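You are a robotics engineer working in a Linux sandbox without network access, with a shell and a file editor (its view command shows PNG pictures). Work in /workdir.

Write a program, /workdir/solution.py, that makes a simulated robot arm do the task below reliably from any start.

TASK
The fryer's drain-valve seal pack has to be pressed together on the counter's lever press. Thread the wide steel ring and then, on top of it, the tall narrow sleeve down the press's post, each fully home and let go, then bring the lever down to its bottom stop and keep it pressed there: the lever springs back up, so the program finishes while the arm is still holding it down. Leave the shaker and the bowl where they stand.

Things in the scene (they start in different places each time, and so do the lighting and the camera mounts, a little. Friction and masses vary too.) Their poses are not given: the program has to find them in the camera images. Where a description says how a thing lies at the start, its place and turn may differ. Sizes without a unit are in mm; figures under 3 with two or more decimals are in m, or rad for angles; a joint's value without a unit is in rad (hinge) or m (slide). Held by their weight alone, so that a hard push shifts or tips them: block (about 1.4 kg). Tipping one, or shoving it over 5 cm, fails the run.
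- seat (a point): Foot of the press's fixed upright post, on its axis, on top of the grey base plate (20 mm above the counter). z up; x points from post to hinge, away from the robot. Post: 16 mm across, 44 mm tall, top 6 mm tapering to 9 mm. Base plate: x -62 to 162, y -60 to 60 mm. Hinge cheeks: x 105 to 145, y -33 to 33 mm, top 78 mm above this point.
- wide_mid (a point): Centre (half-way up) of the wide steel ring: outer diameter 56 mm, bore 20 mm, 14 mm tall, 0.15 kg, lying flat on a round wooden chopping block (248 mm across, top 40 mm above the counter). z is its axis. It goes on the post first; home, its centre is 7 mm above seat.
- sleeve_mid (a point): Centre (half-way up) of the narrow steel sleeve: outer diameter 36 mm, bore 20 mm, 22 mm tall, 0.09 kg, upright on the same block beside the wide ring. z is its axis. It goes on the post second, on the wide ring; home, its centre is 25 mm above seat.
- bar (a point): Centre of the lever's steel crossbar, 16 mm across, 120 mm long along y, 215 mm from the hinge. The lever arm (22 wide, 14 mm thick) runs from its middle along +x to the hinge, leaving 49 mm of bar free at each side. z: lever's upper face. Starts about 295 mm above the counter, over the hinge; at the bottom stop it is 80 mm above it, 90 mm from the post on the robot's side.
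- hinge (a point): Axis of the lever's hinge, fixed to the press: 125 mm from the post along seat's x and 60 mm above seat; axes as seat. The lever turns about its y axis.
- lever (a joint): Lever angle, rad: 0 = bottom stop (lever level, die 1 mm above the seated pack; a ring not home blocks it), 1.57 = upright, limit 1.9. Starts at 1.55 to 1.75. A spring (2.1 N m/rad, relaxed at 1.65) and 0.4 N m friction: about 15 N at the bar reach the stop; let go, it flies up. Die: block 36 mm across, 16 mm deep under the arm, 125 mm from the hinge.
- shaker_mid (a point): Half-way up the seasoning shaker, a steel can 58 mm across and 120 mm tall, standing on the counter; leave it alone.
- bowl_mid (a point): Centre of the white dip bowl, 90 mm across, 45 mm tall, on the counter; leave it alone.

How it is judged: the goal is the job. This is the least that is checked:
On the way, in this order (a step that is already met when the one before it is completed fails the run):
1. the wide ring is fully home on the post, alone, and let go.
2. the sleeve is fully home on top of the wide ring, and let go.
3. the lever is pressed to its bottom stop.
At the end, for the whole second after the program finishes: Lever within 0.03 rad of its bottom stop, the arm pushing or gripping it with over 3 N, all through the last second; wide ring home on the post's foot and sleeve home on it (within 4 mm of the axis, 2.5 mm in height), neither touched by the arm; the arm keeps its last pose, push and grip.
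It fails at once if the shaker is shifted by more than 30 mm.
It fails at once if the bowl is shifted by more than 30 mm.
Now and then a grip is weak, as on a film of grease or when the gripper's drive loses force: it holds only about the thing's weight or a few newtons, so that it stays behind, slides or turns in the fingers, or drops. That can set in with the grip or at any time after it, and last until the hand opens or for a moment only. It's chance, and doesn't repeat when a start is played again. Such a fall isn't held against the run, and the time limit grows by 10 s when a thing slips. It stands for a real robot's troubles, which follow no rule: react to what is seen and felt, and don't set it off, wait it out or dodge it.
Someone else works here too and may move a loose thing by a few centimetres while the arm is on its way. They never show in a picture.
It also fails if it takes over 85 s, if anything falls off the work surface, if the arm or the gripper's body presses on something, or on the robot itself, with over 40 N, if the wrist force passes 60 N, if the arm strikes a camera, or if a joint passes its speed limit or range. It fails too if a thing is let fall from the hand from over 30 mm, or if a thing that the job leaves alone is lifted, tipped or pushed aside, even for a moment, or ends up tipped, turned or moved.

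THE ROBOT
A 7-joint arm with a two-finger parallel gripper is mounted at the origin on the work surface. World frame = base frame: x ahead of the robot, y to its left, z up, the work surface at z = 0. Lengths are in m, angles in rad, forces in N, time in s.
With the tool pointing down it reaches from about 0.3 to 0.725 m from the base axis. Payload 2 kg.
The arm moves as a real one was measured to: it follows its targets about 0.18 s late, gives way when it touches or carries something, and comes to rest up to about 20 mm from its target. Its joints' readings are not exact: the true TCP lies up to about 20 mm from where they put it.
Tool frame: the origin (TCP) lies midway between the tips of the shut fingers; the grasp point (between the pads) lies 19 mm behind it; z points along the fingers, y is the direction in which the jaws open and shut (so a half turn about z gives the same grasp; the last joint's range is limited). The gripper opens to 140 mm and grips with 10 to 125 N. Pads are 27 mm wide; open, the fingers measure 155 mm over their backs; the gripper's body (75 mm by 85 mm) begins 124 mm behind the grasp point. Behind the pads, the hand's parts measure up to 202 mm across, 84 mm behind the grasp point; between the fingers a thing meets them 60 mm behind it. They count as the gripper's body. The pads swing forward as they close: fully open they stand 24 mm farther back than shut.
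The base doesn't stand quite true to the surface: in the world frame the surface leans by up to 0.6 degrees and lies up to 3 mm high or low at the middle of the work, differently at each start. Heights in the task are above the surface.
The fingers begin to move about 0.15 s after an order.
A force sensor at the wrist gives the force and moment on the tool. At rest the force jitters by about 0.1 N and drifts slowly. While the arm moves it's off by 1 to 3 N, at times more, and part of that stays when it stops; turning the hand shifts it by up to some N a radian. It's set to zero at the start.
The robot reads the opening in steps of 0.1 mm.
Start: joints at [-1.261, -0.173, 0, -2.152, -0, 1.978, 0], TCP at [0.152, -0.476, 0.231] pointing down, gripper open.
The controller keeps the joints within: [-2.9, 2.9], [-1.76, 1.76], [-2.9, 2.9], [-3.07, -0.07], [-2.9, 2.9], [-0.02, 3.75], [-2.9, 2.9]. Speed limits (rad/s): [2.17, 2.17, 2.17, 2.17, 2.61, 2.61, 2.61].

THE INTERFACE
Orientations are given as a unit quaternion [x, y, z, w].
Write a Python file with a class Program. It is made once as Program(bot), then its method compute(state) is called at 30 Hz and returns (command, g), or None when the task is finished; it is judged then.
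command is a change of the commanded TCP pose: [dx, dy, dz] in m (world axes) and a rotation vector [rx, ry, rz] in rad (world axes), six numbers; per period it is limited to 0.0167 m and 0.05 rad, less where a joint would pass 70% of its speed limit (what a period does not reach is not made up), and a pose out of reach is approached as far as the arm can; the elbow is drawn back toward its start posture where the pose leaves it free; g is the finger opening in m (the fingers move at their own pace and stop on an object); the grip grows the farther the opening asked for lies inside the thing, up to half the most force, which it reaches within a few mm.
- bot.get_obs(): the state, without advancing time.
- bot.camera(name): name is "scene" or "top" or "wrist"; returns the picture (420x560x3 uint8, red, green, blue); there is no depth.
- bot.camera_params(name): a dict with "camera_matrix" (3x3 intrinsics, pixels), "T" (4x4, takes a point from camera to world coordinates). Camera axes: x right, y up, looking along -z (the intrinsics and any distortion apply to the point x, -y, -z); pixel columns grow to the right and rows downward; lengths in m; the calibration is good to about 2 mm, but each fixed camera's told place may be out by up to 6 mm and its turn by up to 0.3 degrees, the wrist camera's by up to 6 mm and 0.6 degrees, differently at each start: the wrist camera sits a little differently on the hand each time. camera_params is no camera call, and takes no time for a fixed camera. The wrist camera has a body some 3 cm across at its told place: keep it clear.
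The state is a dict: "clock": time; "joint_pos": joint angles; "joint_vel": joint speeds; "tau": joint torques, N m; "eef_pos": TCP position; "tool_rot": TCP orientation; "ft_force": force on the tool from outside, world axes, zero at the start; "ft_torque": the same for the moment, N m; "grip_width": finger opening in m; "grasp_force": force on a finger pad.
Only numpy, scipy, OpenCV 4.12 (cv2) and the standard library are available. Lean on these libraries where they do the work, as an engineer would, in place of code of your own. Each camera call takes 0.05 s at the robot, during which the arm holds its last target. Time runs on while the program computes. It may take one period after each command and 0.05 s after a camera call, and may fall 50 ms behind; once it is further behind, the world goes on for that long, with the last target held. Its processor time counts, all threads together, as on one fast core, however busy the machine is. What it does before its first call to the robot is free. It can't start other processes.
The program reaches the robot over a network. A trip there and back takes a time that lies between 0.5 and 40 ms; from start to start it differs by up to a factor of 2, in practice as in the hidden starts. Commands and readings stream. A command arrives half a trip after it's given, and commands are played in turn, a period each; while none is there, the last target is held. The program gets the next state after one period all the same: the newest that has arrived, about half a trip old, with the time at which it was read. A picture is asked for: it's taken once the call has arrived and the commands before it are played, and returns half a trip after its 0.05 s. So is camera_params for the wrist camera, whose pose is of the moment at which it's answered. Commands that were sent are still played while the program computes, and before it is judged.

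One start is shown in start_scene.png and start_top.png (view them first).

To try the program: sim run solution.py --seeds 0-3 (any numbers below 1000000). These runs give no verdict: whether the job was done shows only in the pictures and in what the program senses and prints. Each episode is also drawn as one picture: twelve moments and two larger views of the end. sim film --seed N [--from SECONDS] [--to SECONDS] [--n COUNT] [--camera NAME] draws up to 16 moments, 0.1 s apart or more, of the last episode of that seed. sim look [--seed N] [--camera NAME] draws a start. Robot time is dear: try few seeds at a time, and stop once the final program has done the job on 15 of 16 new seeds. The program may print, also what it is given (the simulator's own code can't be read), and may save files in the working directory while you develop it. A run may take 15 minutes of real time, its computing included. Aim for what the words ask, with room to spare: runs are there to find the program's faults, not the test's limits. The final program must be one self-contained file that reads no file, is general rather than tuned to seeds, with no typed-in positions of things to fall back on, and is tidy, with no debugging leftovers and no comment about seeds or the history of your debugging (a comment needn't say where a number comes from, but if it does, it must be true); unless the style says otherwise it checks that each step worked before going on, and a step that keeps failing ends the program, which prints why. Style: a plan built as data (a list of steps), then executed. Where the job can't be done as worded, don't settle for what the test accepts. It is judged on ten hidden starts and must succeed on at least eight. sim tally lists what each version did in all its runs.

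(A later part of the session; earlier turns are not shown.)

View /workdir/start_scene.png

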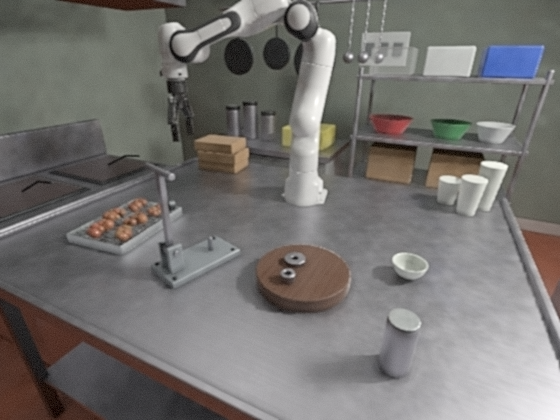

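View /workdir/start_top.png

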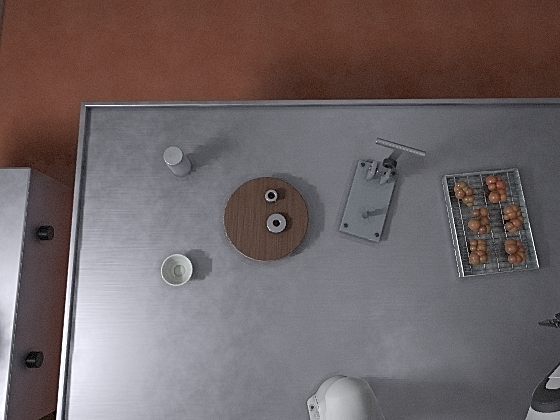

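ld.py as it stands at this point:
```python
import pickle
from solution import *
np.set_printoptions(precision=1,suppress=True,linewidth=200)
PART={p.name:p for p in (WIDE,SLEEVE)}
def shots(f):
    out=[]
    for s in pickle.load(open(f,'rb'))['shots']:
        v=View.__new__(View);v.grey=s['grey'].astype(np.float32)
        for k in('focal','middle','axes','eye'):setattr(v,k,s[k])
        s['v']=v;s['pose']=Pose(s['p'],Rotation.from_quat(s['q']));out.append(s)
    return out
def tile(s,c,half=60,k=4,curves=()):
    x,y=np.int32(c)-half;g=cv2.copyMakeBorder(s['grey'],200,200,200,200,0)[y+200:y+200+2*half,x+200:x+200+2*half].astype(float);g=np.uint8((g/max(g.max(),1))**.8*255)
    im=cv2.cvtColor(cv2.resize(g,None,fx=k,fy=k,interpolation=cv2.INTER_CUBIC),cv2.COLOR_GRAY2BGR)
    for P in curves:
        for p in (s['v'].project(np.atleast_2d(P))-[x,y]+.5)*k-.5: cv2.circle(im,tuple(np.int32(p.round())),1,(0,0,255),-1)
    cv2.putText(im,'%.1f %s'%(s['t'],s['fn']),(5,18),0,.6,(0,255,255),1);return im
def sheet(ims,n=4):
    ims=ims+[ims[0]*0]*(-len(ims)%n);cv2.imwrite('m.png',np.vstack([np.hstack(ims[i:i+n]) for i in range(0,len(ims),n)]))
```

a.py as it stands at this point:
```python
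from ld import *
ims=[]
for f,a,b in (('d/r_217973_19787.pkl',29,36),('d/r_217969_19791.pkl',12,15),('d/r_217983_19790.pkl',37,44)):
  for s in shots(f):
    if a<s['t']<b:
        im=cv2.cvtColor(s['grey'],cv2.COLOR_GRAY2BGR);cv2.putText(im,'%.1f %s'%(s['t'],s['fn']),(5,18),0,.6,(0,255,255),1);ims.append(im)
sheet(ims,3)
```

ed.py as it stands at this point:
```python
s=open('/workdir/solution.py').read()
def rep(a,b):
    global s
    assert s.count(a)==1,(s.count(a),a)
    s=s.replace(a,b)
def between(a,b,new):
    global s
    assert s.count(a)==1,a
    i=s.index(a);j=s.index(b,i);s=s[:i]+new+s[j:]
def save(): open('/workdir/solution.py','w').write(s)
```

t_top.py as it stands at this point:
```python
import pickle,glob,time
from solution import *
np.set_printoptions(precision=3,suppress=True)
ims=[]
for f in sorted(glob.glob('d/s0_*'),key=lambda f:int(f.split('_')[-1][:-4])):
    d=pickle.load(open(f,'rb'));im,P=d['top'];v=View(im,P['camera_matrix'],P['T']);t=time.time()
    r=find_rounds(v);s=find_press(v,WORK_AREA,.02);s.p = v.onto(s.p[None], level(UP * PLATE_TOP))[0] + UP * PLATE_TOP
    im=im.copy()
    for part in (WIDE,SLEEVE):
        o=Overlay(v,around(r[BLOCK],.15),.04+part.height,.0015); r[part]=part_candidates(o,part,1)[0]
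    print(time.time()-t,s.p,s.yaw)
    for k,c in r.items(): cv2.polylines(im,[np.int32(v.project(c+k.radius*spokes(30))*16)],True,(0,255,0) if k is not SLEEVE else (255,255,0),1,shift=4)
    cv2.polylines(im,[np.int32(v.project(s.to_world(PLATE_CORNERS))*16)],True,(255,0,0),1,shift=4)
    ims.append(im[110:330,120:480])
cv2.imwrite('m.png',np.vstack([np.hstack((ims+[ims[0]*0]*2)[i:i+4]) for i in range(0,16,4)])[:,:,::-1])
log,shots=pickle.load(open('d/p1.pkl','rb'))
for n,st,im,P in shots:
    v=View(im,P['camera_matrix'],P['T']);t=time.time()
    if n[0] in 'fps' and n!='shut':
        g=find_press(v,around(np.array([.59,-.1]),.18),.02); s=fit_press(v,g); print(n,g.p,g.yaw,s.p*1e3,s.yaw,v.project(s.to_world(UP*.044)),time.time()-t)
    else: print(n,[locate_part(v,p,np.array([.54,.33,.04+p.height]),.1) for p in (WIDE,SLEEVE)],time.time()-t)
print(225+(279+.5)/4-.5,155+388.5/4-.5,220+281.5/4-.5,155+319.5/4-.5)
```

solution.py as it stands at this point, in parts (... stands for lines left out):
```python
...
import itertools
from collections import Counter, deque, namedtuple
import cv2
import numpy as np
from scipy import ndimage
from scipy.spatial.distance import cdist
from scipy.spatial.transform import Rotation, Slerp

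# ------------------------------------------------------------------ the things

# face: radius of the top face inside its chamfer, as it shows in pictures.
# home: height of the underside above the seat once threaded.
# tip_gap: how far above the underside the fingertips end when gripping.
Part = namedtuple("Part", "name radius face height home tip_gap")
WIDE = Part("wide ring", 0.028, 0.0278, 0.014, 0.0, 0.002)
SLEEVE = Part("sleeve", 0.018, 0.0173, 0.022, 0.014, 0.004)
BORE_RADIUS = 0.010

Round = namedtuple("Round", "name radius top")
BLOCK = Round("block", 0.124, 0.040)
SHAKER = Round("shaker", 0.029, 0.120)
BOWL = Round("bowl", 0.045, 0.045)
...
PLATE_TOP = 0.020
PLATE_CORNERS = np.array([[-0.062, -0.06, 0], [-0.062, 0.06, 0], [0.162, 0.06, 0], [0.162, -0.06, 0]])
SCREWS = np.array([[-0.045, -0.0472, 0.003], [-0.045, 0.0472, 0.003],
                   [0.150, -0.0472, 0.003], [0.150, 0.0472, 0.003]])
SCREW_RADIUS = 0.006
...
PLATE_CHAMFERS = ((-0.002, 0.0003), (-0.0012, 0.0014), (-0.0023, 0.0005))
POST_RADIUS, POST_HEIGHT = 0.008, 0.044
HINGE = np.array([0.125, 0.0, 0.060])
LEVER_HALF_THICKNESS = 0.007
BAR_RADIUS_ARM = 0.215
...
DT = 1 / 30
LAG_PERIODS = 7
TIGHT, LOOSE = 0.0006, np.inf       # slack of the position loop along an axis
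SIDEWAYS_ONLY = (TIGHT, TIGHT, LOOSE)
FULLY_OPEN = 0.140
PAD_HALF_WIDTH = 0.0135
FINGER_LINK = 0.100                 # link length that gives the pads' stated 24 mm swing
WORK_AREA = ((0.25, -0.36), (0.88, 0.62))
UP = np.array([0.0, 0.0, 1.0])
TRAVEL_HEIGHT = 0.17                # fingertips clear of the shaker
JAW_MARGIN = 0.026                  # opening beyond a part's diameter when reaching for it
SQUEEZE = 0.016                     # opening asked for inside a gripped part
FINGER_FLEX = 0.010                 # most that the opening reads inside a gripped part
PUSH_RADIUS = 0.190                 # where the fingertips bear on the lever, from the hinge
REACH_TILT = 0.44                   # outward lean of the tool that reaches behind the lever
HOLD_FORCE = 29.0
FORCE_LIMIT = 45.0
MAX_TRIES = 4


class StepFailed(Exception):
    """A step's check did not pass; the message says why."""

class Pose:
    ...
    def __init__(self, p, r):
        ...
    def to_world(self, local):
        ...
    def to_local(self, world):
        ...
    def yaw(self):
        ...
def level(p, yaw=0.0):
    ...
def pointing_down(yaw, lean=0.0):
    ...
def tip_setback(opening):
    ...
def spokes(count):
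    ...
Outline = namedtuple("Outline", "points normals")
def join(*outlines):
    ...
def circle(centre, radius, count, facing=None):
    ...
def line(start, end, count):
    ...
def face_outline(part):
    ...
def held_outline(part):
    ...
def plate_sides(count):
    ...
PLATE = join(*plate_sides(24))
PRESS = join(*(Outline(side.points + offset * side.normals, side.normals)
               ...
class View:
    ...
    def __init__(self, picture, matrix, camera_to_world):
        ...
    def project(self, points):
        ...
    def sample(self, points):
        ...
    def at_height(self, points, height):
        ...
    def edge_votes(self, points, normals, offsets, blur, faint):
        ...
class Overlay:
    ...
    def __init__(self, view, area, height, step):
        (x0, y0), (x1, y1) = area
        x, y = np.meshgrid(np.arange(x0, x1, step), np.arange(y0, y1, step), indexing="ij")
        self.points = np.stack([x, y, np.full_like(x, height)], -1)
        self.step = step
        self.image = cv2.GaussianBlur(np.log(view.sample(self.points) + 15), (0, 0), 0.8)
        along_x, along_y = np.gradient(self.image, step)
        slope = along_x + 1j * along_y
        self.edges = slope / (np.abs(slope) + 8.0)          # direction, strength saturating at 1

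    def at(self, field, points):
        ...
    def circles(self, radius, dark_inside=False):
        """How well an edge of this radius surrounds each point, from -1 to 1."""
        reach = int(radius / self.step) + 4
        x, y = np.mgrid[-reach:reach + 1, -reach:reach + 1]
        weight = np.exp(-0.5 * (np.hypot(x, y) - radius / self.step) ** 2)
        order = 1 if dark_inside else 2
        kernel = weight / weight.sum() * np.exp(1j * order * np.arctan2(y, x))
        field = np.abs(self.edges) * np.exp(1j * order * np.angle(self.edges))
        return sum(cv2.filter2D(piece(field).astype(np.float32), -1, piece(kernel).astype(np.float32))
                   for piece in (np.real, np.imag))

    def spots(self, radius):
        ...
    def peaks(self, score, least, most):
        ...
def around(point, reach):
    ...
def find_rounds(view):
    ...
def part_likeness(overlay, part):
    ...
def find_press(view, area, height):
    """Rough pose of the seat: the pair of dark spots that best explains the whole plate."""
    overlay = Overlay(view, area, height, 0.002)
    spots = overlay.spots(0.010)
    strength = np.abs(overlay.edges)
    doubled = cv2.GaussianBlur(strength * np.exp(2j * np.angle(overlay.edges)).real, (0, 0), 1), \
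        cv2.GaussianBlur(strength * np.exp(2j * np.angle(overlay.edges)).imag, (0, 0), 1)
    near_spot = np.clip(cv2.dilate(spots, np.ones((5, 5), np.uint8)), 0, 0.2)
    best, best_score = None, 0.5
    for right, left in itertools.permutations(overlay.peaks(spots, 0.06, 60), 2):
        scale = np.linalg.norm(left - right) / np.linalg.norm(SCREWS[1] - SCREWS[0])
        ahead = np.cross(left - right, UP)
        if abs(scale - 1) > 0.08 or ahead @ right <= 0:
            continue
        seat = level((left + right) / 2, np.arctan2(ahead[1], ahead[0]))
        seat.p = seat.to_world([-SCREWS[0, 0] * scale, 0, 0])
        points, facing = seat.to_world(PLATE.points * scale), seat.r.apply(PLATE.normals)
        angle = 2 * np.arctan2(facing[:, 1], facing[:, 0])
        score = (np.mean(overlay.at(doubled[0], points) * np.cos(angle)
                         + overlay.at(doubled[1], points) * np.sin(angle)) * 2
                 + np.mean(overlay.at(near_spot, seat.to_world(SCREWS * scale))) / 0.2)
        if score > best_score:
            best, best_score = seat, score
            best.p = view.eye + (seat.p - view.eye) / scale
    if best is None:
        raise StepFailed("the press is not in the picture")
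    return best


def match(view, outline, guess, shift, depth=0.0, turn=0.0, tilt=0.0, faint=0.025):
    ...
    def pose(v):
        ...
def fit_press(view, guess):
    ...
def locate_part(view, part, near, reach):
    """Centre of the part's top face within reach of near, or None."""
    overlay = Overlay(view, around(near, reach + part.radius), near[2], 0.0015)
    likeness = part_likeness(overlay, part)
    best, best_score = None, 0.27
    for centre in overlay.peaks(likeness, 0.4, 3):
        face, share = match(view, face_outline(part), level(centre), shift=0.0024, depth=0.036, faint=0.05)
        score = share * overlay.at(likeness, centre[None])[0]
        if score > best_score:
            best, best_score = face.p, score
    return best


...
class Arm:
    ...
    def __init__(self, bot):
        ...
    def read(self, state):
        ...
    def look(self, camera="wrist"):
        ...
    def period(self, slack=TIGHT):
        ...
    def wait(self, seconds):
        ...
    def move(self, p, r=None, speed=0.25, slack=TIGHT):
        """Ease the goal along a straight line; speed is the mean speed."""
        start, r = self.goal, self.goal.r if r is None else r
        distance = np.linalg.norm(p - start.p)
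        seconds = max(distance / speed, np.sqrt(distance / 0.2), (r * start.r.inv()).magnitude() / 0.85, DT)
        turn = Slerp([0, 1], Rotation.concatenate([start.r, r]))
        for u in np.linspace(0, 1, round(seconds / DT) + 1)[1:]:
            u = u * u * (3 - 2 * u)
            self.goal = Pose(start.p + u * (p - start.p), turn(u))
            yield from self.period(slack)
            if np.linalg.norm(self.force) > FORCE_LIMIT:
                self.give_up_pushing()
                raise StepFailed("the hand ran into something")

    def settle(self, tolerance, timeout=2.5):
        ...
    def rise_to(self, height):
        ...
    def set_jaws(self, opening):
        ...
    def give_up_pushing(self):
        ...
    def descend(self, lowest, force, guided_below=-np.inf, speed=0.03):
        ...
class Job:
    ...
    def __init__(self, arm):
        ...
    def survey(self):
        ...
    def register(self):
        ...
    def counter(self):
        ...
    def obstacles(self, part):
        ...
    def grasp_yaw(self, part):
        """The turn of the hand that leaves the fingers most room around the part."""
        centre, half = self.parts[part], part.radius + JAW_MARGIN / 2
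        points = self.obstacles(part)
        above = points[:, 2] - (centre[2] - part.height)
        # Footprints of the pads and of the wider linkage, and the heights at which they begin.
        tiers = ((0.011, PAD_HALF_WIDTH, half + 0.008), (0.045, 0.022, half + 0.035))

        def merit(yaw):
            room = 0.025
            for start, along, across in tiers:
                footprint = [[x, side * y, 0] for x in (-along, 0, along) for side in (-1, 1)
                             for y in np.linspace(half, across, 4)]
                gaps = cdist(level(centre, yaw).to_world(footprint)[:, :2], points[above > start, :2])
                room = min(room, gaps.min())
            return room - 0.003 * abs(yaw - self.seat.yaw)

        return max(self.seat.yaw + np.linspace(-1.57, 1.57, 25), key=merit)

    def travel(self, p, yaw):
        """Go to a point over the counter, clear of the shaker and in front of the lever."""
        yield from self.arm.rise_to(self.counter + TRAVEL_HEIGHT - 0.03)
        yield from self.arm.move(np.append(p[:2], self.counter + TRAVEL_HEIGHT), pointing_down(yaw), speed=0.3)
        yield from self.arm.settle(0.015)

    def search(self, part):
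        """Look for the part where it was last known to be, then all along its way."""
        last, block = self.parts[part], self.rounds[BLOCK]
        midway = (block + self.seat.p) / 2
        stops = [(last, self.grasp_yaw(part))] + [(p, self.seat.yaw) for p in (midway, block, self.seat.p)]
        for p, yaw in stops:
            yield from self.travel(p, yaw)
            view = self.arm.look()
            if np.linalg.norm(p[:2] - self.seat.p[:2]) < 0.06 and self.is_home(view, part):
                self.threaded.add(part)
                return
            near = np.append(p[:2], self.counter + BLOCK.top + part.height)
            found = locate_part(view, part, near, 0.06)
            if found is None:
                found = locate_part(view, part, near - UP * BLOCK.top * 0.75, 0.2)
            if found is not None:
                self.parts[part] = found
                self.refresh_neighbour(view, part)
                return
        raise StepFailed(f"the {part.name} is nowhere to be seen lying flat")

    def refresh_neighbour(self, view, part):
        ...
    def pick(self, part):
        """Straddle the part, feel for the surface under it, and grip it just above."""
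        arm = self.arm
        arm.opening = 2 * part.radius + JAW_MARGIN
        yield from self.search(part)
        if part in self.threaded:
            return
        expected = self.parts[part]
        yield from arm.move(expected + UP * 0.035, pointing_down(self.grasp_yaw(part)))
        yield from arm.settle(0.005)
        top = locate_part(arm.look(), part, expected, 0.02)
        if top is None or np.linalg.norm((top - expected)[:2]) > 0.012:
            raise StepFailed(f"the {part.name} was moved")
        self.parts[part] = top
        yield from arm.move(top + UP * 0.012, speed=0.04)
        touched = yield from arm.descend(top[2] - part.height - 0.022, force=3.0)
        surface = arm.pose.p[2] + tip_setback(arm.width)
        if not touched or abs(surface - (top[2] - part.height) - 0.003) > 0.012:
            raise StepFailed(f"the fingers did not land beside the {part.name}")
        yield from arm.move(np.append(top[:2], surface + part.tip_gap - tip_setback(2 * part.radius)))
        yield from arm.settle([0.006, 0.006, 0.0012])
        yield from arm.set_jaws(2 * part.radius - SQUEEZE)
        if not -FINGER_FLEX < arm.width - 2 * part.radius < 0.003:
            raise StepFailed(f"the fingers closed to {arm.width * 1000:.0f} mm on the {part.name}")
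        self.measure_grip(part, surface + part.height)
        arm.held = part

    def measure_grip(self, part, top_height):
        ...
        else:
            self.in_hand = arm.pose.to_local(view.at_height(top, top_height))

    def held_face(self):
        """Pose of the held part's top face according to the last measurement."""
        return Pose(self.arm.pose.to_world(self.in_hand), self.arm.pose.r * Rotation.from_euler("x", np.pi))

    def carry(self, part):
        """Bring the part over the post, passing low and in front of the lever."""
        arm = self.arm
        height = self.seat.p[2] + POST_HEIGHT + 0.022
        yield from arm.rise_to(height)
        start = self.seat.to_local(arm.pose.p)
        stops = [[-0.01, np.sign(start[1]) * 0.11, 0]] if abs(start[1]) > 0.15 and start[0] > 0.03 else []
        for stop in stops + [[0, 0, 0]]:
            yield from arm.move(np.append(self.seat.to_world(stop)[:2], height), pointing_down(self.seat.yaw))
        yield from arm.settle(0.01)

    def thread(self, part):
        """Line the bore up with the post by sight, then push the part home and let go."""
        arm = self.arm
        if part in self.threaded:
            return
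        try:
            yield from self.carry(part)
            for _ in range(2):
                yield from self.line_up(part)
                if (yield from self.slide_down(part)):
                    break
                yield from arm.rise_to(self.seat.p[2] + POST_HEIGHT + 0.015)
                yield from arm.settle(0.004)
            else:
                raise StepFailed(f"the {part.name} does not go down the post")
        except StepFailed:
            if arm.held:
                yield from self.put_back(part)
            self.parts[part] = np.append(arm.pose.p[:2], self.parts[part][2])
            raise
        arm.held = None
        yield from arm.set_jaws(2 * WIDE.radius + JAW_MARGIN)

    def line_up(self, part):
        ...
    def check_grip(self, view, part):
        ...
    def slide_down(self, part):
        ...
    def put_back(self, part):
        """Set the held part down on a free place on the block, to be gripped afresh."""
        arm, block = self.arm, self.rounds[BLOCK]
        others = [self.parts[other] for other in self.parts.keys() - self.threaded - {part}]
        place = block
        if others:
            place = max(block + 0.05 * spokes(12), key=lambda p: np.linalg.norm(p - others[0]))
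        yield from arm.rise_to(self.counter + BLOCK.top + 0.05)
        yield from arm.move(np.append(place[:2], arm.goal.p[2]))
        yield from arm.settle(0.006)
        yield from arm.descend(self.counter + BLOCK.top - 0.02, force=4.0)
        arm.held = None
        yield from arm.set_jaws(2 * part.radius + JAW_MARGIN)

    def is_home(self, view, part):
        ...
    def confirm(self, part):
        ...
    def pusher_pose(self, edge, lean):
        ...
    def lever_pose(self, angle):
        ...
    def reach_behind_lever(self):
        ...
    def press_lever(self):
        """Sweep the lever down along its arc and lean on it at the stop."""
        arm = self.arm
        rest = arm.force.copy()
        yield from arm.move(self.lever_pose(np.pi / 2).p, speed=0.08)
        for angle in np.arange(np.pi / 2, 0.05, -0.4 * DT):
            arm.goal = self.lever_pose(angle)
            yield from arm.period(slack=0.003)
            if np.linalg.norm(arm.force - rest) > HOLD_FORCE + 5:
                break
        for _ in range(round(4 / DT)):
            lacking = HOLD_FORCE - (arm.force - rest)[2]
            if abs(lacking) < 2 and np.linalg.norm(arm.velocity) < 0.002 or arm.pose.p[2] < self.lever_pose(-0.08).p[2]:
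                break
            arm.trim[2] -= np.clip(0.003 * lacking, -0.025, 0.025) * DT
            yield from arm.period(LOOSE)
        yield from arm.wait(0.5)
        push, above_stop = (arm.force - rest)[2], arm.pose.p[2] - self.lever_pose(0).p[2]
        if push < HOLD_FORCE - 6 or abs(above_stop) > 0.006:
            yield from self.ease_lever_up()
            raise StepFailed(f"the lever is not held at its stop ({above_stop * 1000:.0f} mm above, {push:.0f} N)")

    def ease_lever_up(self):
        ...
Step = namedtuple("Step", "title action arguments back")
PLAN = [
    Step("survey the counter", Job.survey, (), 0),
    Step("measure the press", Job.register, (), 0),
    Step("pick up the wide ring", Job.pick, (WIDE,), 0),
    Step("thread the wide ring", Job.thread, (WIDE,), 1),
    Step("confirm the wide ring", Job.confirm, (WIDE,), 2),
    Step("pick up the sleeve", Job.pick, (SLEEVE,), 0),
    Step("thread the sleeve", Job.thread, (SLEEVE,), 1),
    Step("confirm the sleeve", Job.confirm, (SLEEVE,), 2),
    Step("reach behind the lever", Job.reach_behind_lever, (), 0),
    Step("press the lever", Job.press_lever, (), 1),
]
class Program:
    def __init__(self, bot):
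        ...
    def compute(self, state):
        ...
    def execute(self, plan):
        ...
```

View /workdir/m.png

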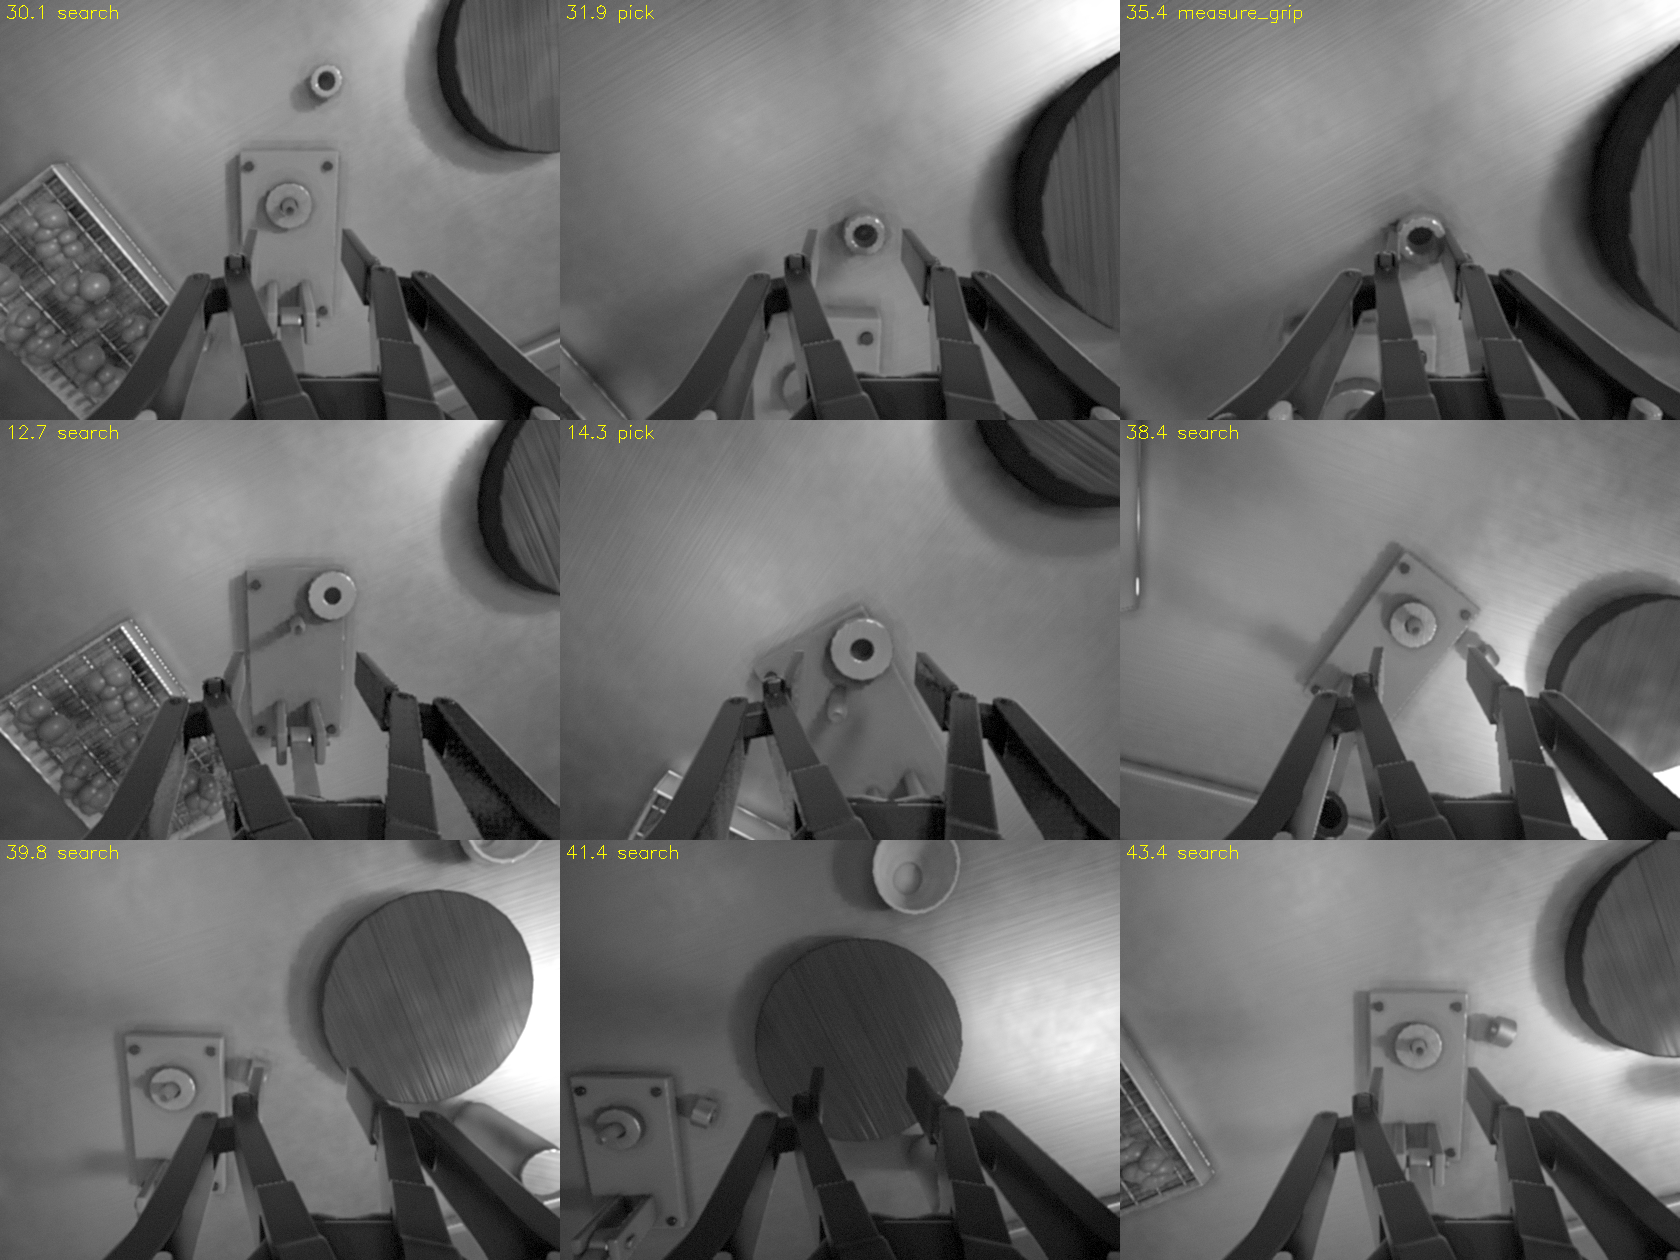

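```bash
cd /workdir; cat > a.py <<'E'
from ld import *
import glob
np.set_printoptions(precision=2,suppress=True,floatmode='fixed')
for fw,fs in ((.0278,.0173),(.028,.0177),(.028,.018)):
  P={'wide ring':WIDE._replace(face=fw),'sleeve':SLEEVE._replace(face=fs)};R={}
  for f in sorted(glob.glob('d/r_217[4-9]*')):
    S=shots(f)
    for i,s in enumerate(S):
        v=s['v']
        if s['fn']=='line_up':
            part=last=P[s['held']];g=Pose(s['pose'].to_world(s['in_hand']),s['pose'].r*Rotation.from_euler('x',np.pi));o=held_outline(part)
            a=match(v,o,g,.0015,tilt=.06)[1];R.setdefault(('held',part.name),[]).append([a,a/match(v,o,g,.006,tilt=.6)[1]])
        if s['fn']=='confirm':
            seat=fit_press(v,level(*s['seat']));part=last
            R.setdefault(('home',part.name),[]).append([match(v,face_outline(part),Pose(seat.to_world(UP*(part.home+part.height)),seat.r),.004)[1]])
        if s['fn']=='measure_grip':
            n=next((x for x in S[i:] if x['fn']=='line_up'),None)
            if n is None or n['t']>s['t']+4: continue
            part=P[n['held']];top=s['pose'].to_world(n['in_hand']);t=locate_part(v,part,top,.015)
            R.setdefault(('depth',part.name),[]).append([np.nan if t is None else (t[2]-top[2])*1e3])
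  print(fw,fs)
  for k in sorted(R): print('  ',k,len(R[k]),np.min(R[k],0),np.median(R[k],0),np.max(R[k],0))
E
python a.py
```

```text
0.0278 0.0173
   ('depth', 'sleeve') 10 [-2.68] [2.91] [7.17]
   ('depth', 'wide ring') 11 [-4.51] [1.34] [5.83]
   ('held', 'sleeve') 21 [0.54 0.93] [0.60 0.99] [0.72 1.10]
   ('held', 'wide ring') 22 [0.46 0.91] [0.59 1.02] [0.66 1.14]
   ('home', 'sleeve') 9 [0.54] [0.61] [0.67]
   ('home', 'wide ring') 13 [0.52] [0.62] [0.67]
0.028 0.0177
   ('depth', 'sleeve') 10 [-3.15] [0.00] [4.47]
   ('depth', 'wide ring') 11 [-5.86] [-1.34] [5.83]
   ('held', 'sleeve') 21 [0.51 0.92] [0.59 0.99] [0.66 1.19]
   ('held', 'wide ring') 22 [0.48 0.93] [0.56 1.02] [0.63 1.14]
   ('home', 'sleeve') 9 [0.56] [0.59] [0.66]
   ('home', 'wide ring') 13 [0.52] [0.59] [0.68]
0.028 0.018
   ('depth', 'sleeve') 10 [-8.10] [-2.69] [1.34]
   ('depth', 'wide ring') 11 [-5.86] [-1.34] [5.83]
   ('held', 'sleeve') 21 [0.48 0.95] [0.56 1.02] [0.65 1.28]
   ('held', 'wide ring') 22 [0.48 0.93] [0.56 1.02] [0.63 1.14]
   ('home', 'sleeve') 9 [0.51] [0.54] [0.60]
   ('home', 'wide ring') 13 [0.52] [0.59] [0.68]
```

```bash
cd /workdir; cat > a.py <<'E'
from ld import *
import glob,v1
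np.set_printoptions(precision=1,suppress=True,floatmode='fixed')
E=[]
for f in sorted(glob.glob('d/r_217[4-9]*')):
    S=shots(f);L=np.array(pickle.load(open(f,'rb'))['log'])
    i=next(i for i,s in enumerate(S) if s['fn']=='measure_grip');g=S[i]
    n=next(x for x in S if x['fn']=='line_up');c=next(x for x in S if x['fn']=='confirm')
    if n['t']>g['t']+4.5: continue
    shift=n['pose'].to_local(n['eye'])-g['pose'].to_local(g['eye']);ih=n['in_hand']
    m=(L[:,0]>n['t'])&(L[:,0]<c['t']);felt=L[m,6].min()-ih[2]-.014
    seen=np.mean([fit_press(x['v'],level(*x['seat'])).p[2] for x in S if x['fn']=='line_up' and x['t']<c['t']][:2])
    v=g['v'];v.eye=v.eye+g['pose'].r.apply(shift)+UP*(felt-seen);top=g['pose'].to_world(ih)
    r=[locate_part(v,WIDE,top+UP*d,.015)[2]-top[2] for d in (-.003,0,.003)]
    t=locate_part(v,WIDE,top,.015)
    for k in (.004,): t=match(v,face_outline(WIDE),level(t),.0006,k,faint=.15)[0].p
    v.onto=lambda p,fr,v=v:v1.View.onto(v,p,fr)
    E.append(r+[t[2]-top[2],v1.locate_part(v,WIDE,top,.015)[2]-top[2]]);print(f,np.array(E[-1])*1e3)
print(np.mean(E,0)*1e3,np.std(E,0)*1e3)
E
python a.py
```

```text
d/r_217446_9004.pkl [2.8 3.1 4.3 3.9 1.8]
d/r_217541_10788.pkl [1.5 1.4 1.6 2.2 0.5]
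d/r_217543_10790.pkl [2.9 1.4 1.6 2.6 0.7]
d/r_217549_10787.pkl [4.2 3.1 4.3 4.6 2.5]
d/r_217600_10786.pkl [ 0.2  1.4 -0.2  1.6 -1.2]
d/r_217615_14077.pkl [2.8 3.1 1.7 2.8 0.3]
d/r_217639_14030.pkl [-1.6 -1.4 -0.2  0.1 -1.6]
d/r_217973_19787.pkl [2.9 3.2 4.4 3.2 1.5]
[1.9 1.9 2.2 2.6 0.6] [1.8 1.5 1.8 1.3 1.3]
```

```bash
cd /workdir; python - <<'E'
from ed import *
import ed
rep("# face: radius of the top face inside its chamfer, as it shows in pictures.\n","")
rep('"name radius face height','"name radius height')
rep("0.028, 0.0278,","0.028,");rep("0.018, 0.0173,","0.018,")
ed.s=ed.s.replace("part.face","part.radius")
rep("FORCE_LIMIT = 45.0","BUMP_FORCE = 25.0                   # ends a move that should have been free")
rep("> FORCE_LIMIT","> BUMP_FORCE")
between("    strength = np.abs(overlay.edges)","    near_spot =",'''    alignment = ndimage.gaussian_filter(overlay.unsigned_edges, 1)
''')
between("        points, facing = seat.to_world(PLATE","        if score > best_score:\n            best, best_score = seat",'''        facing = seat.r.apply(PLATE.normals) @ [1, 1j, 0]
        edges = overlay.at(alignment, seat.to_world(PLATE.points * scale)) / facing ** 2
        score = 2 * edges.real.mean() + overlay.at(near_spot, seat.to_world(SCREWS * scale)).mean() / 0.2
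''')
rep('''        self.edges = slope / (np.abs(slope) + 8.0)          # direction, strength saturating at 1
''','''        # Edges as complex numbers of size under 1; doubling the angle forgets which side is dark.
        self.edges = slope / (np.abs(slope) + 8.0)
        self.unsigned_edges = np.abs(self.edges) * np.exp(2j * np.angle(self.edges))
''')
rep('''        order = 1 if dark_inside else 2
''','''        field, order = (self.edges, 1) if dark_inside else (self.unsigned_edges, 2)
''')
rep("        field = np.abs(self.edges) * np.exp(1j * order * np.angle(self.edges))\n","")
between("    def travel(","    def search(",'''    def fly(self, p, yaw, height):
        """Go over a point at a height. Between the press and a place abreast of the lever,
        the way leads through a gate in front of the lever with the hand square to the press."""
        arm = self.arm
        near, far = sorted((self.seat.to_local(arm.pose.p), self.seat.to_local(p)), key=lambda end: abs(end[1]))
        if abs(near[1]) < 0.1 and abs(far[1]) > 0.16 and far[0] > 0.02:
            gate = self.seat.to_world([-0.01, np.sign(far[1]) * 0.12, 0])
            yield from arm.move(np.append(gate[:2], height), pointing_down(self.seat.yaw))
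        yield from arm.move(np.append(p[:2], height), pointing_down(yaw))
        yield from arm.settle(0.012)

''')
rep('''            yield from self.travel(p, yaw)
''','''            yield from self.arm.rise_to(self.counter + TRAVEL_HEIGHT - 0.02)
            yield from self.fly(p, yaw, self.counter + TRAVEL_HEIGHT)
''')
between("    def carry(","    def thread(",'')
rep('''        try:
            yield from self.carry(part)
''','''        carrying_height = self.seat.p[2] + POST_HEIGHT + 0.022
        try:
            yield from arm.rise_to(carrying_height)
            yield from self.fly(self.seat.p, self.seat.yaw, carrying_height)
''')
rep('''"""Line the bore up with the post by sight, then push the part home and let go."""''','''"""Carry the part over, line its bore up with the post by sight, push it home and let go."""''')
rep('''        yield from arm.move(np.append(place[:2], arm.goal.p[2]))
        yield from arm.settle(0.006)
''','''        yield from self.fly(place, self.seat.yaw, arm.goal.p[2])
''')
rep('''        arm.opening = 2 * part.radius + JAW_MARGIN
        yield from self.search''','''        arm.opening = 2 * part.radius + JAW_MARGIN
        if arm.width < 2 * part.radius + 0.005:             # let go of what a failed try left in the hand
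            yield from arm.set_jaws(arm.opening)
        yield from self.search''')
rep('''            if abs(lacking) < 2 and np.linalg.norm(arm.velocity) < 0.002 or arm.pose.p[2] < self.lever_pose(-0.08).p[2]:
                break''','''            holding = abs(lacking) < 2 and np.linalg.norm(arm.velocity) < 0.002
            slid_off = arm.pose.p[2] < self.lever_pose(-0.08).p[2]
            if holding or slid_off:
                break''')
save()
E
python - <<'E'
s=open('/workdir/t_top.py').read()
s=s.replace("v.onto(s.p[None], level(UP * PLATE_TOP))[0] + UP * PLATE_TOP","v.at_height(s.p,.02)").replace("part_candidates(o,part,1)[0]","o.peaks(part_likeness(o,part),.15,1)[0]")
open('/workdir/t_top.py','w').write(s[:s.index("log,shots")])
E
python t_top.py; sed -n '/^class Arm/,$p' solution.py
```

```text
0.3334522247314453 [ 0.547 -0.068  0.02 ] -0.5218342798144104
0.27931666374206543 [ 0.504 -0.118  0.02 ] -0.1297025371559121
0.26934289932250977 [ 0.465 -0.068  0.02 ] -0.5218342798144104
0.2513856887817383 [ 0.471 -0.117  0.02 ] -0.10827059086045603
0.25472235679626465 [ 0.478 -0.123  0.02 ] -0.47335604183491503
0.23556303977966309 [ 0.499 -0.166  0.02 ] -0.42483216291934245
0.38735485076904297 [ 0.425 -0.17   0.02 ] -0.4353532751523024
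0.34961485862731934 [ 0.514 -0.135  0.02 ] -0.47335604183491503
0.3496975898742676 [0.551 0.012 0.02 ] -0.30161904626623964
0.250262975692749 [ 0.455 -0.076  0.02 ] -0.4636476090008061
0.30735087394714355 [ 0.427 -0.164  0.02 ] -0.2872814533971342
0.3596200942993164 [ 0.494 -0.148  0.02 ] -0.19739555984988078
0.3345773220062256 [ 0.498 -0.047  0.02 ] -0.5112307122777895
0.3569068908691406 [ 0.537 -0.191  0.02 ] -0.19321148384780604
class Arm:
    """Moves a goal pose and trims the command until the measured pose follows it."""

    def __init__(self, bot):
        self.bot = bot
        self.read(bot.get_obs())
        self.goal = self.sent = self.pose
        self.recent_goals = deque([self.goal], LAG_PERIODS)
        self.trim = np.zeros(3)
        self.opening = FULLY_OPEN
        self.held = None
        self.camera_shift = np.zeros(3)         # correction to the wrist camera's place, tool axes

    def read(self, state):
        previous = getattr(self, "pose", None)
        self.pose = Pose(state["eef_pos"], Rotation.from_quat(state["tool_rot"]))
        self.velocity = np.zeros(3) if previous is None else (self.pose.p - previous.p) / DT
        self.force = np.array(state["ft_force"])
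        self.width = state["grip_width"]

    def look(self, camera="wrist"):
        picture, params = self.bot.camera(camera), self.bot.camera_params(camera)
        to_world = np.array(params["T"], float)
        if camera == "wrist":
            self.read(self.bot.get_obs())
            to_world[:3, 3] += self.pose.r.apply(self.camera_shift)
        return View(picture, params["camera_matrix"], to_world)

    def period(self, slack=TIGHT):
        """One control period. slack: the position error, per world axis, that is let be."""
        error = self.recent_goals[0].p - self.pose.p
        error = np.clip(error, -0.01, 0.01) * (np.abs(error) > slack)
        self.recent_goals.append(self.goal)
        if np.linalg.norm(self.goal.p - self.recent_goals[0].p) < 0.022:
            stuck = np.abs(self.velocity) < 0.0015          # the joints' friction has to be overcome
            rate = 1.8 * error + 0.004 * np.sign(error) * stuck
            self.trim = np.clip(self.trim + rate * DT, -0.09, 0.09)
        target = Pose(self.goal.p + self.trim + 0.3 * error, self.goal.r)
        command = np.concatenate([target.p - self.sent.p, (target.r * self.sent.r.inv()).as_rotvec()])
        command[:3] *= min(1, 0.016 / (np.linalg.norm(command[:3]) + 1e-9))
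        self.sent = Pose(self.sent.p + command[:3], target.r)
        yield command, self.opening
        if self.held and self.width < 2 * self.held.radius - FINGER_FLEX:
            part, self.held = self.held, None
            raise StepFailed(f"the {part.name} slipped out of the fingers")

    def wait(self, seconds):
        for _ in range(round(seconds / DT)):
            yield from self.period(LOOSE)

    def move(self, p, r=None, speed=0.25, slack=TIGHT):
        """Ease the goal along a straight line; speed is the mean speed."""
        start, r = self.goal, self.goal.r if r is None else r
        distance = np.linalg.norm(p - start.p)
        seconds = max(distance / speed, np.sqrt(distance / 0.2), (r * start.r.inv()).magnitude() / 0.85, DT)
        turn = Slerp([0, 1], Rotation.concatenate([start.r, r]))
        for u in np.linspace(0, 1, round(seconds / DT) + 1)[1:]:
            u = u * u * (3 - 2 * u)
            self.goal = Pose(start.p + u * (p - start.p), turn(u))
            yield from self.period(slack)
            if np.linalg.norm(self.force) > BUMP_FORCE:
                self.give_up_pushing()
                raise StepFailed("the hand ran into something")

    def settle(self, tolerance, timeout=2.5):
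        """Wait until the hand rests within tolerance (one value, or one per axis) of its goal."""
        calm = 0
        for _ in range(round(timeout / DT)):
            close = np.all(np.abs(self.goal.p - self.pose.p) < tolerance)
            calm = calm + 1 if close and np.linalg.norm(self.velocity) < 0.01 else 0
            if calm >= 3:
                return
            yield from self.period(np.divide(tolerance, 2))

    def rise_to(self, height):
        if self.goal.p[2] < height:
            yield from self.move(np.append(self.goal.p[:2], height))

    def set_jaws(self, opening):
        """Open or close, and wait for the fingers to stop."""
        self.opening = opening
        yield from self.wait(0.3)
        for _ in range(15):
            before = self.width
            yield from self.wait(0.1)
            if abs(self.width - before) < 0.0003:
                return

    def give_up_pushing(self):
        """Make the place where the hand is its goal."""
        self.goal = Pose(self.pose.p, self.goal.r)
        self.recent_goals.extend([self.goal] * LAG_PERIODS)
        self.trim[2] = 0.0

    def descend(self, lowest, force, guided_below=-np.inf, speed=0.03):
        """Go down until something pushes back with this force; say whether it did.

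        Below the height guided_below the hand yields sideways instead of holding its line."""
        rest, felt = self.force.copy(), deque(maxlen=3)
        while self.pose.p[2] > lowest and self.goal.p[2] > lowest - 0.05:
            self.goal = Pose(self.goal.p - UP * speed * DT, self.goal.r)
            guided = self.pose.p[2] < guided_below
            if guided:
                self.trim[:2] += 0.002 * DT * (self.force - rest)[:2]
            yield from self.period(LOOSE if guided else SIDEWAYS_ONLY)
            felt.append(self.force[2] - rest[2])
            if len(felt) == felt.maxlen and min(felt) > force and self.velocity[2] > -speed / 3:
                self.give_up_pushing()
                return True
        self.give_up_pushing()
        return False


# ----------------------------------------------------------------------- steps

class Job:
    """What is known about the scene, and the steps that act on it."""

    def __init__(self, arm):
        self.arm = arm
        self.rounds = {}            # Round -> centre of its top
        self.parts = {}             # Part -> centre of its top face where last seen
        self.seat = None
        self.in_hand = None         # centre of the held part's top face, tool frame
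        self.threaded = set()
        self.felt_seat_heights = []

    def survey(self):
        """Find everything roughly in the overhead picture."""
        yield from self.arm.wait(0.1)
        view = self.arm.look("top")
        self.rounds = find_rounds(view)
        self.seat = find_press(view, WORK_AREA, PLATE_TOP)
        self.seat.p = view.at_height(self.seat.p, PLATE_TOP)
        for part in (WIDE, SLEEVE):
            overlay = Overlay(view, around(self.rounds[BLOCK], 0.15), BLOCK.top + part.height, 0.0015)
            found = overlay.peaks(part_likeness(overlay, part), 0.15, 1)
            if len(found) == 0:
                raise StepFailed(f"the {part.name} is not on the block")
            self.parts[part] = found[0]

    def register(self):
        """Measure the press from above, and carry the survey over into the arm's readings."""
        arm, rough = self.arm, self.seat
        yield from arm.move(rough.to_world([-0.02, 0, 0.17]), pointing_down(rough.yaw), speed=0.3)
        yield from arm.settle(0.02)
        view = arm.look()
        self.seat = fit_press(view, find_press(view, around(rough.to_world([0.05, 0, 0]), 0.18), rough.p[2]))
        for places in (self.rounds, self.parts):
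            for thing in places:
                places[thing] = places[thing] + self.seat.p - rough.p

    @property
    def counter(self):
        """Height of the counter in the arm's readings."""
        return self.seat.p[2] - PLATE_TOP

    def obstacles(self, part):
        """Points on the upper outlines of everything but this part."""
        discs = [(centre, thing.radius) for thing, centre in (self.rounds | self.parts).items() if thing != part]
        discs += [(self.seat.to_world(UP * POST_HEIGHT), POST_RADIUS),
                  (self.seat.to_world(HINGE + UP * BAR_RADIUS_ARM), 0.045)]
        return np.vstack([centre + radius * spokes(int(radius / 0.001)) for centre, radius in discs]
                         + [self.seat.to_world(PLATE.points)])

    def grasp_yaw(self, part):
        """The turn of the hand that leaves the fingers most room around the part."""
        centre, half = self.parts[part], part.radius + JAW_MARGIN / 2
        points = self.obstacles(part)
        above = points[:, 2] - (centre[2] - part.height)
        # Footprints of the pads and of the wider linkage, and the heights at which they begin.
        tiers = ((0.011, PAD_HALF_WIDTH, half + 0.008), (0.045, 0.022, half + 0.035))

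        def merit(yaw):
            room = 0.025
            for start, along, across in tiers:
                footprint = [[x, side * y, 0] for x in (-along, 0, along) for side in (-1, 1)
                             for y in np.linspace(half, across, 4)]
                gaps = cdist(level(centre, yaw).to_world(footprint)[:, :2], points[above > start, :2])
                room = min(room, gaps.min())
            return room - 0.003 * abs(yaw - self.seat.yaw)

        return max(self.seat.yaw + np.linspace(-1.57, 1.57, 25), key=merit)

    def fly(self, p, yaw, height):
        """Go over a point at a height. Between the press and a place abreast of the lever,
        the way leads through a gate in front of the lever with the hand square to the press."""
        arm = self.arm
        near, far = sorted((self.seat.to_local(arm.pose.p), self.seat.to_local(p)), key=lambda end: abs(end[1]))
        if abs(near[1]) < 0.1 and abs(far[1]) > 0.16 and far[0] > 0.02:
            gate = self.seat.to_world([-0.01, np.sign(far[1]) * 0.12, 0])
            yield from arm.move(np.append(gate[:2], height), pointing_down(self.seat.yaw))
        yield from arm.move(np.append(p[:2], height), pointing_down(yaw))
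        yield from arm.settle(0.012)

    def search(self, part):
        """Look for the part where it was last known to be, then all along its way."""
        last, block = self.parts[part], self.rounds[BLOCK]
        midway = (block + self.seat.p) / 2
        stops = [(last, self.grasp_yaw(part))] + [(p, self.seat.yaw) for p in (midway, block, self.seat.p)]
        for p, yaw in stops:
            yield from self.arm.rise_to(self.counter + TRAVEL_HEIGHT - 0.02)
            yield from self.fly(p, yaw, self.counter + TRAVEL_HEIGHT)
            view = self.arm.look()
            if np.linalg.norm(p[:2] - self.seat.p[:2]) < 0.06 and self.is_home(view, part):
                self.threaded.add(part)
                return
            near = np.append(p[:2], self.counter + BLOCK.top + part.height)
            found = locate_part(view, part, near, 0.06)
            if found is None:
                found = locate_part(view, part, near - UP * BLOCK.top * 0.75, 0.2)
            if found is not None:
                self.parts[part] = found
                self.refresh_neighbour(view, part)
                return
        raise StepFailed(f"the {part.name} is nowhere to be seen lying flat")

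    def refresh_neighbour(self, view, part):
        for other in self.parts.keys() - self.threaded - {part}:
            found = locate_part(view, other, self.parts[other], 0.06)
            if found is not None:
                self.parts[other] = found

    def pick(self, part):
        """Straddle the part, feel for the surface under it, and grip it just above."""
        arm = self.arm
        arm.opening = 2 * part.radius + JAW_MARGIN
        if arm.width < 2 * part.radius + 0.005:             # let go of what a failed try left in the hand
            yield from arm.set_jaws(arm.opening)
        yield from self.search(part)
        if part in self.threaded:
            return
        expected = self.parts[part]
        yield from arm.move(expected + UP * 0.035, pointing_down(self.grasp_yaw(part)))
        yield from arm.settle(0.005)
        top = locate_part(arm.look(), part, expected, 0.02)
        if top is None or np.linalg.norm((top - expected)[:2]) > 0.012:
            raise StepFailed(f"the {part.name} was moved")
        self.parts[part] = top
        yield from arm.move(top + UP * 0.012, speed=0.04)
        touched = yield from arm.descend(top[2] - part.height - 0.022, force=3.0)
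        surface = arm.pose.p[2] + tip_setback(arm.width)
        if not touched or abs(surface - (top[2] - part.height) - 0.003) > 0.012:
            raise StepFailed(f"the fingers did not land beside the {part.name}")
        yield from arm.move(np.append(top[:2], surface + part.tip_gap - tip_setback(2 * part.radius)))
        yield from arm.settle([0.006, 0.006, 0.0012])
        yield from arm.set_jaws(2 * part.radius - SQUEEZE)
        if not -FINGER_FLEX < arm.width - 2 * part.radius < 0.003:
            raise StepFailed(f"the fingers closed to {arm.width * 1000:.0f} mm on the {part.name}")
        self.measure_grip(part, surface + part.height)
        arm.held = part

    def measure_grip(self, part, top_height):
        """Find the part in the hand. It is centred between the jaws and its height is
        known by touch, so the first grip also tells where the wrist camera really sits."""
        arm = self.arm
        view = arm.look()
        top = locate_part(view, part, np.append(arm.pose.p[:2], self.parts[part][2]), 0.015)
        if top is None:
            raise StepFailed(f"the {part.name} is not seen between the fingers")
        if self.in_hand is None:
            seen = arm.pose.to_local(top)
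            self.in_hand = np.array([seen[0], 0, seen[2] + top[2] - top_height])
            arm.camera_shift += self.in_hand - seen
            self.seat.p[2] += top_height - top[2]
        else:
            self.in_hand = arm.pose.to_local(view.at_height(top, top_height))

    def held_face(self):
        """Pose of the held part's top face according to the last measurement."""
        return Pose(self.arm.pose.to_world(self.in_hand), self.arm.pose.r * Rotation.from_euler("x", np.pi))

    def thread(self, part):
        """Carry the part over, line its bore up with the post by sight, push it home and let go."""
        arm = self.arm
        if part in self.threaded:
            return
        carrying_height = self.seat.p[2] + POST_HEIGHT + 0.022
        try:
            yield from arm.rise_to(carrying_height)
            yield from self.fly(self.seat.p, self.seat.yaw, carrying_height)
            for _ in range(2):
                yield from self.line_up(part)
                if (yield from self.slide_down(part)):
                    break
                yield from arm.rise_to(self.seat.p[2] + POST_HEIGHT + 0.015)
                yield from arm.settle(0.004)
            else:
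                raise StepFailed(f"the {part.name} does not go down the post")
        except StepFailed:
            if arm.held:
                yield from self.put_back(part)
            self.parts[part] = np.append(arm.pose.p[:2], self.parts[part][2])
            raise
        arm.held = None
        yield from arm.set_jaws(2 * WIDE.radius + JAW_MARGIN)

    def line_up(self, part):
        """Look and correct until the bore stands just over the post's tip."""
        arm = self.arm
        for tolerance in (0.0012, 0.002, 0.002, 0.003):
            view = arm.look()
            self.check_grip(view, part)
            self.seat = fit_press(view, self.seat)
            miss = self.seat.to_world(UP * (POST_HEIGHT + 0.010)) - self.held_face().to_world(-UP * part.height)
            arm.goal = Pose(arm.pose.p + [miss[0], miss[1], arm.goal.p[2] - arm.pose.p[2]], arm.goal.r)
            if np.linalg.norm(miss[:2]) < tolerance and miss[2] > -0.008:
                return
            yield from arm.move(arm.goal.p + UP * min(miss[2], 0), speed=0.02, slack=SIDEWAYS_ONLY)
            yield from arm.settle([0.0012, 0.0012, LOOSE])
        raise StepFailed(f"the {part.name} does not line up with the post")

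    def check_grip(self, view, part):
        """Fail if the part is seen clearly better in another pose than the one it was gripped in."""
        outline, face = held_outline(part), self.held_face()
        _, as_gripped = match(view, outline, face, shift=0.0015, tilt=0.06)
        _, otherwise = match(view, outline, face, shift=0.006, tilt=0.6)
        if as_gripped < max(0.3, 0.8 * otherwise):
            raise StepFailed(f"the {part.name} has slid or turned in the fingers")

    def slide_down(self, part):
        """Lower the lined-up part; say whether it came to rest at its home height."""
        arm = self.arm
        underside = self.held_face().to_world(-UP * part.height)[2]
        seated = arm.pose.p[2] - (underside - self.seat.p[2]) + part.home
        entered = seated - part.home + POST_HEIGHT - 0.003
        stopped = yield from arm.descend(seated - 0.010, force=8.0, guided_below=entered)
        if not stopped or arm.pose.p[2] > seated + 0.010:
            return False
        self.felt_seat_heights.append(self.seat.p[2] + arm.pose.p[2] - seated)
        return True

    def put_back(self, part):
        """Set the held part down on a free place on the block, to be gripped afresh."""
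        arm, block = self.arm, self.rounds[BLOCK]
        others = [self.parts[other] for other in self.parts.keys() - self.threaded - {part}]
        place = block
        if others:
            place = max(block + 0.05 * spokes(12), key=lambda p: np.linalg.norm(p - others[0]))
        yield from arm.rise_to(self.counter + BLOCK.top + 0.05)
        yield from self.fly(place, self.seat.yaw, arm.goal.p[2])
        yield from arm.descend(self.counter + BLOCK.top - 0.02, force=4.0)
        arm.held = None
        yield from arm.set_jaws(2 * part.radius + JAW_MARGIN)

    def is_home(self, view, part):
        self.seat = fit_press(view, self.seat)
        home = Pose(self.seat.to_world(UP * (part.home + part.height)), self.seat.r)
        return match(view, face_outline(part), home, shift=0.004)[1] > 0.4

    def confirm(self, part):
        """Draw the open hand back and see that the part lies home on the post."""
        arm = self.arm
        yield from arm.move(self.seat.to_world(UP * (POST_HEIGHT + 0.035)), pointing_down(self.seat.yaw))
        yield from arm.settle(0.01)
        self.parts[part] = self.seat.to_world(UP * (part.home + part.height))
        if not self.is_home(arm.look(), part):
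            self.threaded.discard(part)
            raise StepFailed(f"the {part.name} is not home on the post")
        self.threaded.add(part)

    def pusher_pose(self, edge, lean):
        """Tool pose that puts the near edge of the shut fingertips at a point of the seat's frame."""
        r = pointing_down(self.seat.yaw, lean)
        return Pose(self.seat.to_world(edge) + r.apply([PAD_HALF_WIDTH, 0, 0]), r)

    def lever_pose(self, angle):
        """Tool pose with the fingertips on the lever's upper face at this lever angle."""
        along, normal = np.array([[-np.cos(angle), 0, np.sin(angle)], [np.sin(angle), 0, np.cos(angle)]])
        lean = np.interp(angle, [0.5, np.pi / 2], [0, REACH_TILT])
        return self.pusher_pose(HINGE + PUSH_RADIUS * along + LEVER_HALF_THICKNESS * normal, lean)

    def reach_behind_lever(self):
        """Shut the fingers, pass over the crossbar and come down behind it."""
        arm = self.arm
        arm.opening = 0.0
        self.seat.p[2] = np.median(self.felt_seat_heights + [self.seat.p[2]])
        over = BAR_RADIUS_ARM + 0.04
        route = (([-0.13, 0, over], REACH_TILT / 2), ([0.075, 0, over], REACH_TILT),
                 ([0.08, 0, PUSH_RADIUS], REACH_TILT))
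        for offset, lean in route:
            pose = self.pusher_pose(HINGE + offset, lean)
            yield from arm.move(pose.p, pose.r)
        yield from arm.settle(0.005)
        if np.linalg.norm(arm.pose.p - pose.p) > 0.012 or arm.width > 0.005:
            raise StepFailed("the fingers did not get behind the lever")

    def press_lever(self):
        """Sweep the lever down along its arc and lean on it at the stop."""
        arm = self.arm
        rest = arm.force.copy()
        yield from arm.move(self.lever_pose(np.pi / 2).p, speed=0.08)
        for angle in np.arange(np.pi / 2, 0.05, -0.4 * DT):
            arm.goal = self.lever_pose(angle)
            yield from arm.period(slack=0.003)
            if np.linalg.norm(arm.force - rest) > HOLD_FORCE + 5:
                break
        for _ in range(round(4 / DT)):
            lacking = HOLD_FORCE - (arm.force - rest)[2]
            holding = abs(lacking) < 2 and np.linalg.norm(arm.velocity) < 0.002
            slid_off = arm.pose.p[2] < self.lever_pose(-0.08).p[2]
            if holding or slid_off:
                break
            arm.trim[2] -= np.clip(0.003 * lacking, -0.025, 0.025) * DT
            yield from arm.period(LOOSE)
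        yield from arm.wait(0.5)
        push, above_stop = (arm.force - rest)[2], arm.pose.p[2] - self.lever_pose(0).p[2]
        if push < HOLD_FORCE - 6 or abs(above_stop) > 0.006:
            yield from self.ease_lever_up()
            raise StepFailed(f"the lever is not held at its stop ({above_stop * 1000:.0f} mm above, {push:.0f} N)")

    def ease_lever_up(self):
        arm = self.arm
        tip = self.seat.to_local(arm.pose.p) - HINGE
        for angle in np.arange(max(np.arctan2(tip[2], -tip[0]), 0), 1.9, 0.5 * DT):
            arm.goal = self.lever_pose(angle)
            yield from arm.period()
        yield from arm.rise_to(self.seat.to_world(HINGE)[2] + BAR_RADIUS_ARM + 0.04)


# -------------------------------------------------------------------- the plan

# back: how many steps to go back when this one fails (0 repeats it).
Step = namedtuple("Step", "title action arguments back")
PLAN = [
    Step("survey the counter", Job.survey, (), 0),
    Step("measure the press", Job.register, (), 0),
    Step("pick up the wide ring", Job.pick, (WIDE,), 0),
    Step("thread the wide ring", Job.thread, (WIDE,), 1),
    Step("confirm the wide ring", Job.confirm, (WIDE,), 2),
    Step("pick up the sleeve", Job.pick, (SLEEVE,), 0),
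    Step("thread the sleeve", Job.thread, (SLEEVE,), 1),
    Step("confirm the sleeve", Job.confirm, (SLEEVE,), 2),
    Step("reach behind the lever", Job.reach_behind_lever, (), 0),
    Step("press the lever", Job.press_lever, (), 1),
]


class Program:
    def __init__(self, bot):
        self.arm = Arm(bot)
        self.job = Job(self.arm)
        self.commands = self.execute(PLAN)

    def compute(self, state):
        self.arm.read(state)
        return next(self.commands, None)

    def execute(self, plan):
        failures, index = Counter(), 0
        while index < len(plan):
            step = plan[index]
            try:
                yield from step.action(self.job, *step.arguments)
                index += 1
            except StepFailed as why:
                failures[index] += 1
                if failures[index] == MAX_TRIES:
                    print(f"Giving up: cannot {step.title}: {why}.")
                    return
                print(f"Could not {step.title}: {why}. Trying again.")
                index -= step.back
        print("Done: both parts are home and the lever is held at its stop.")
```

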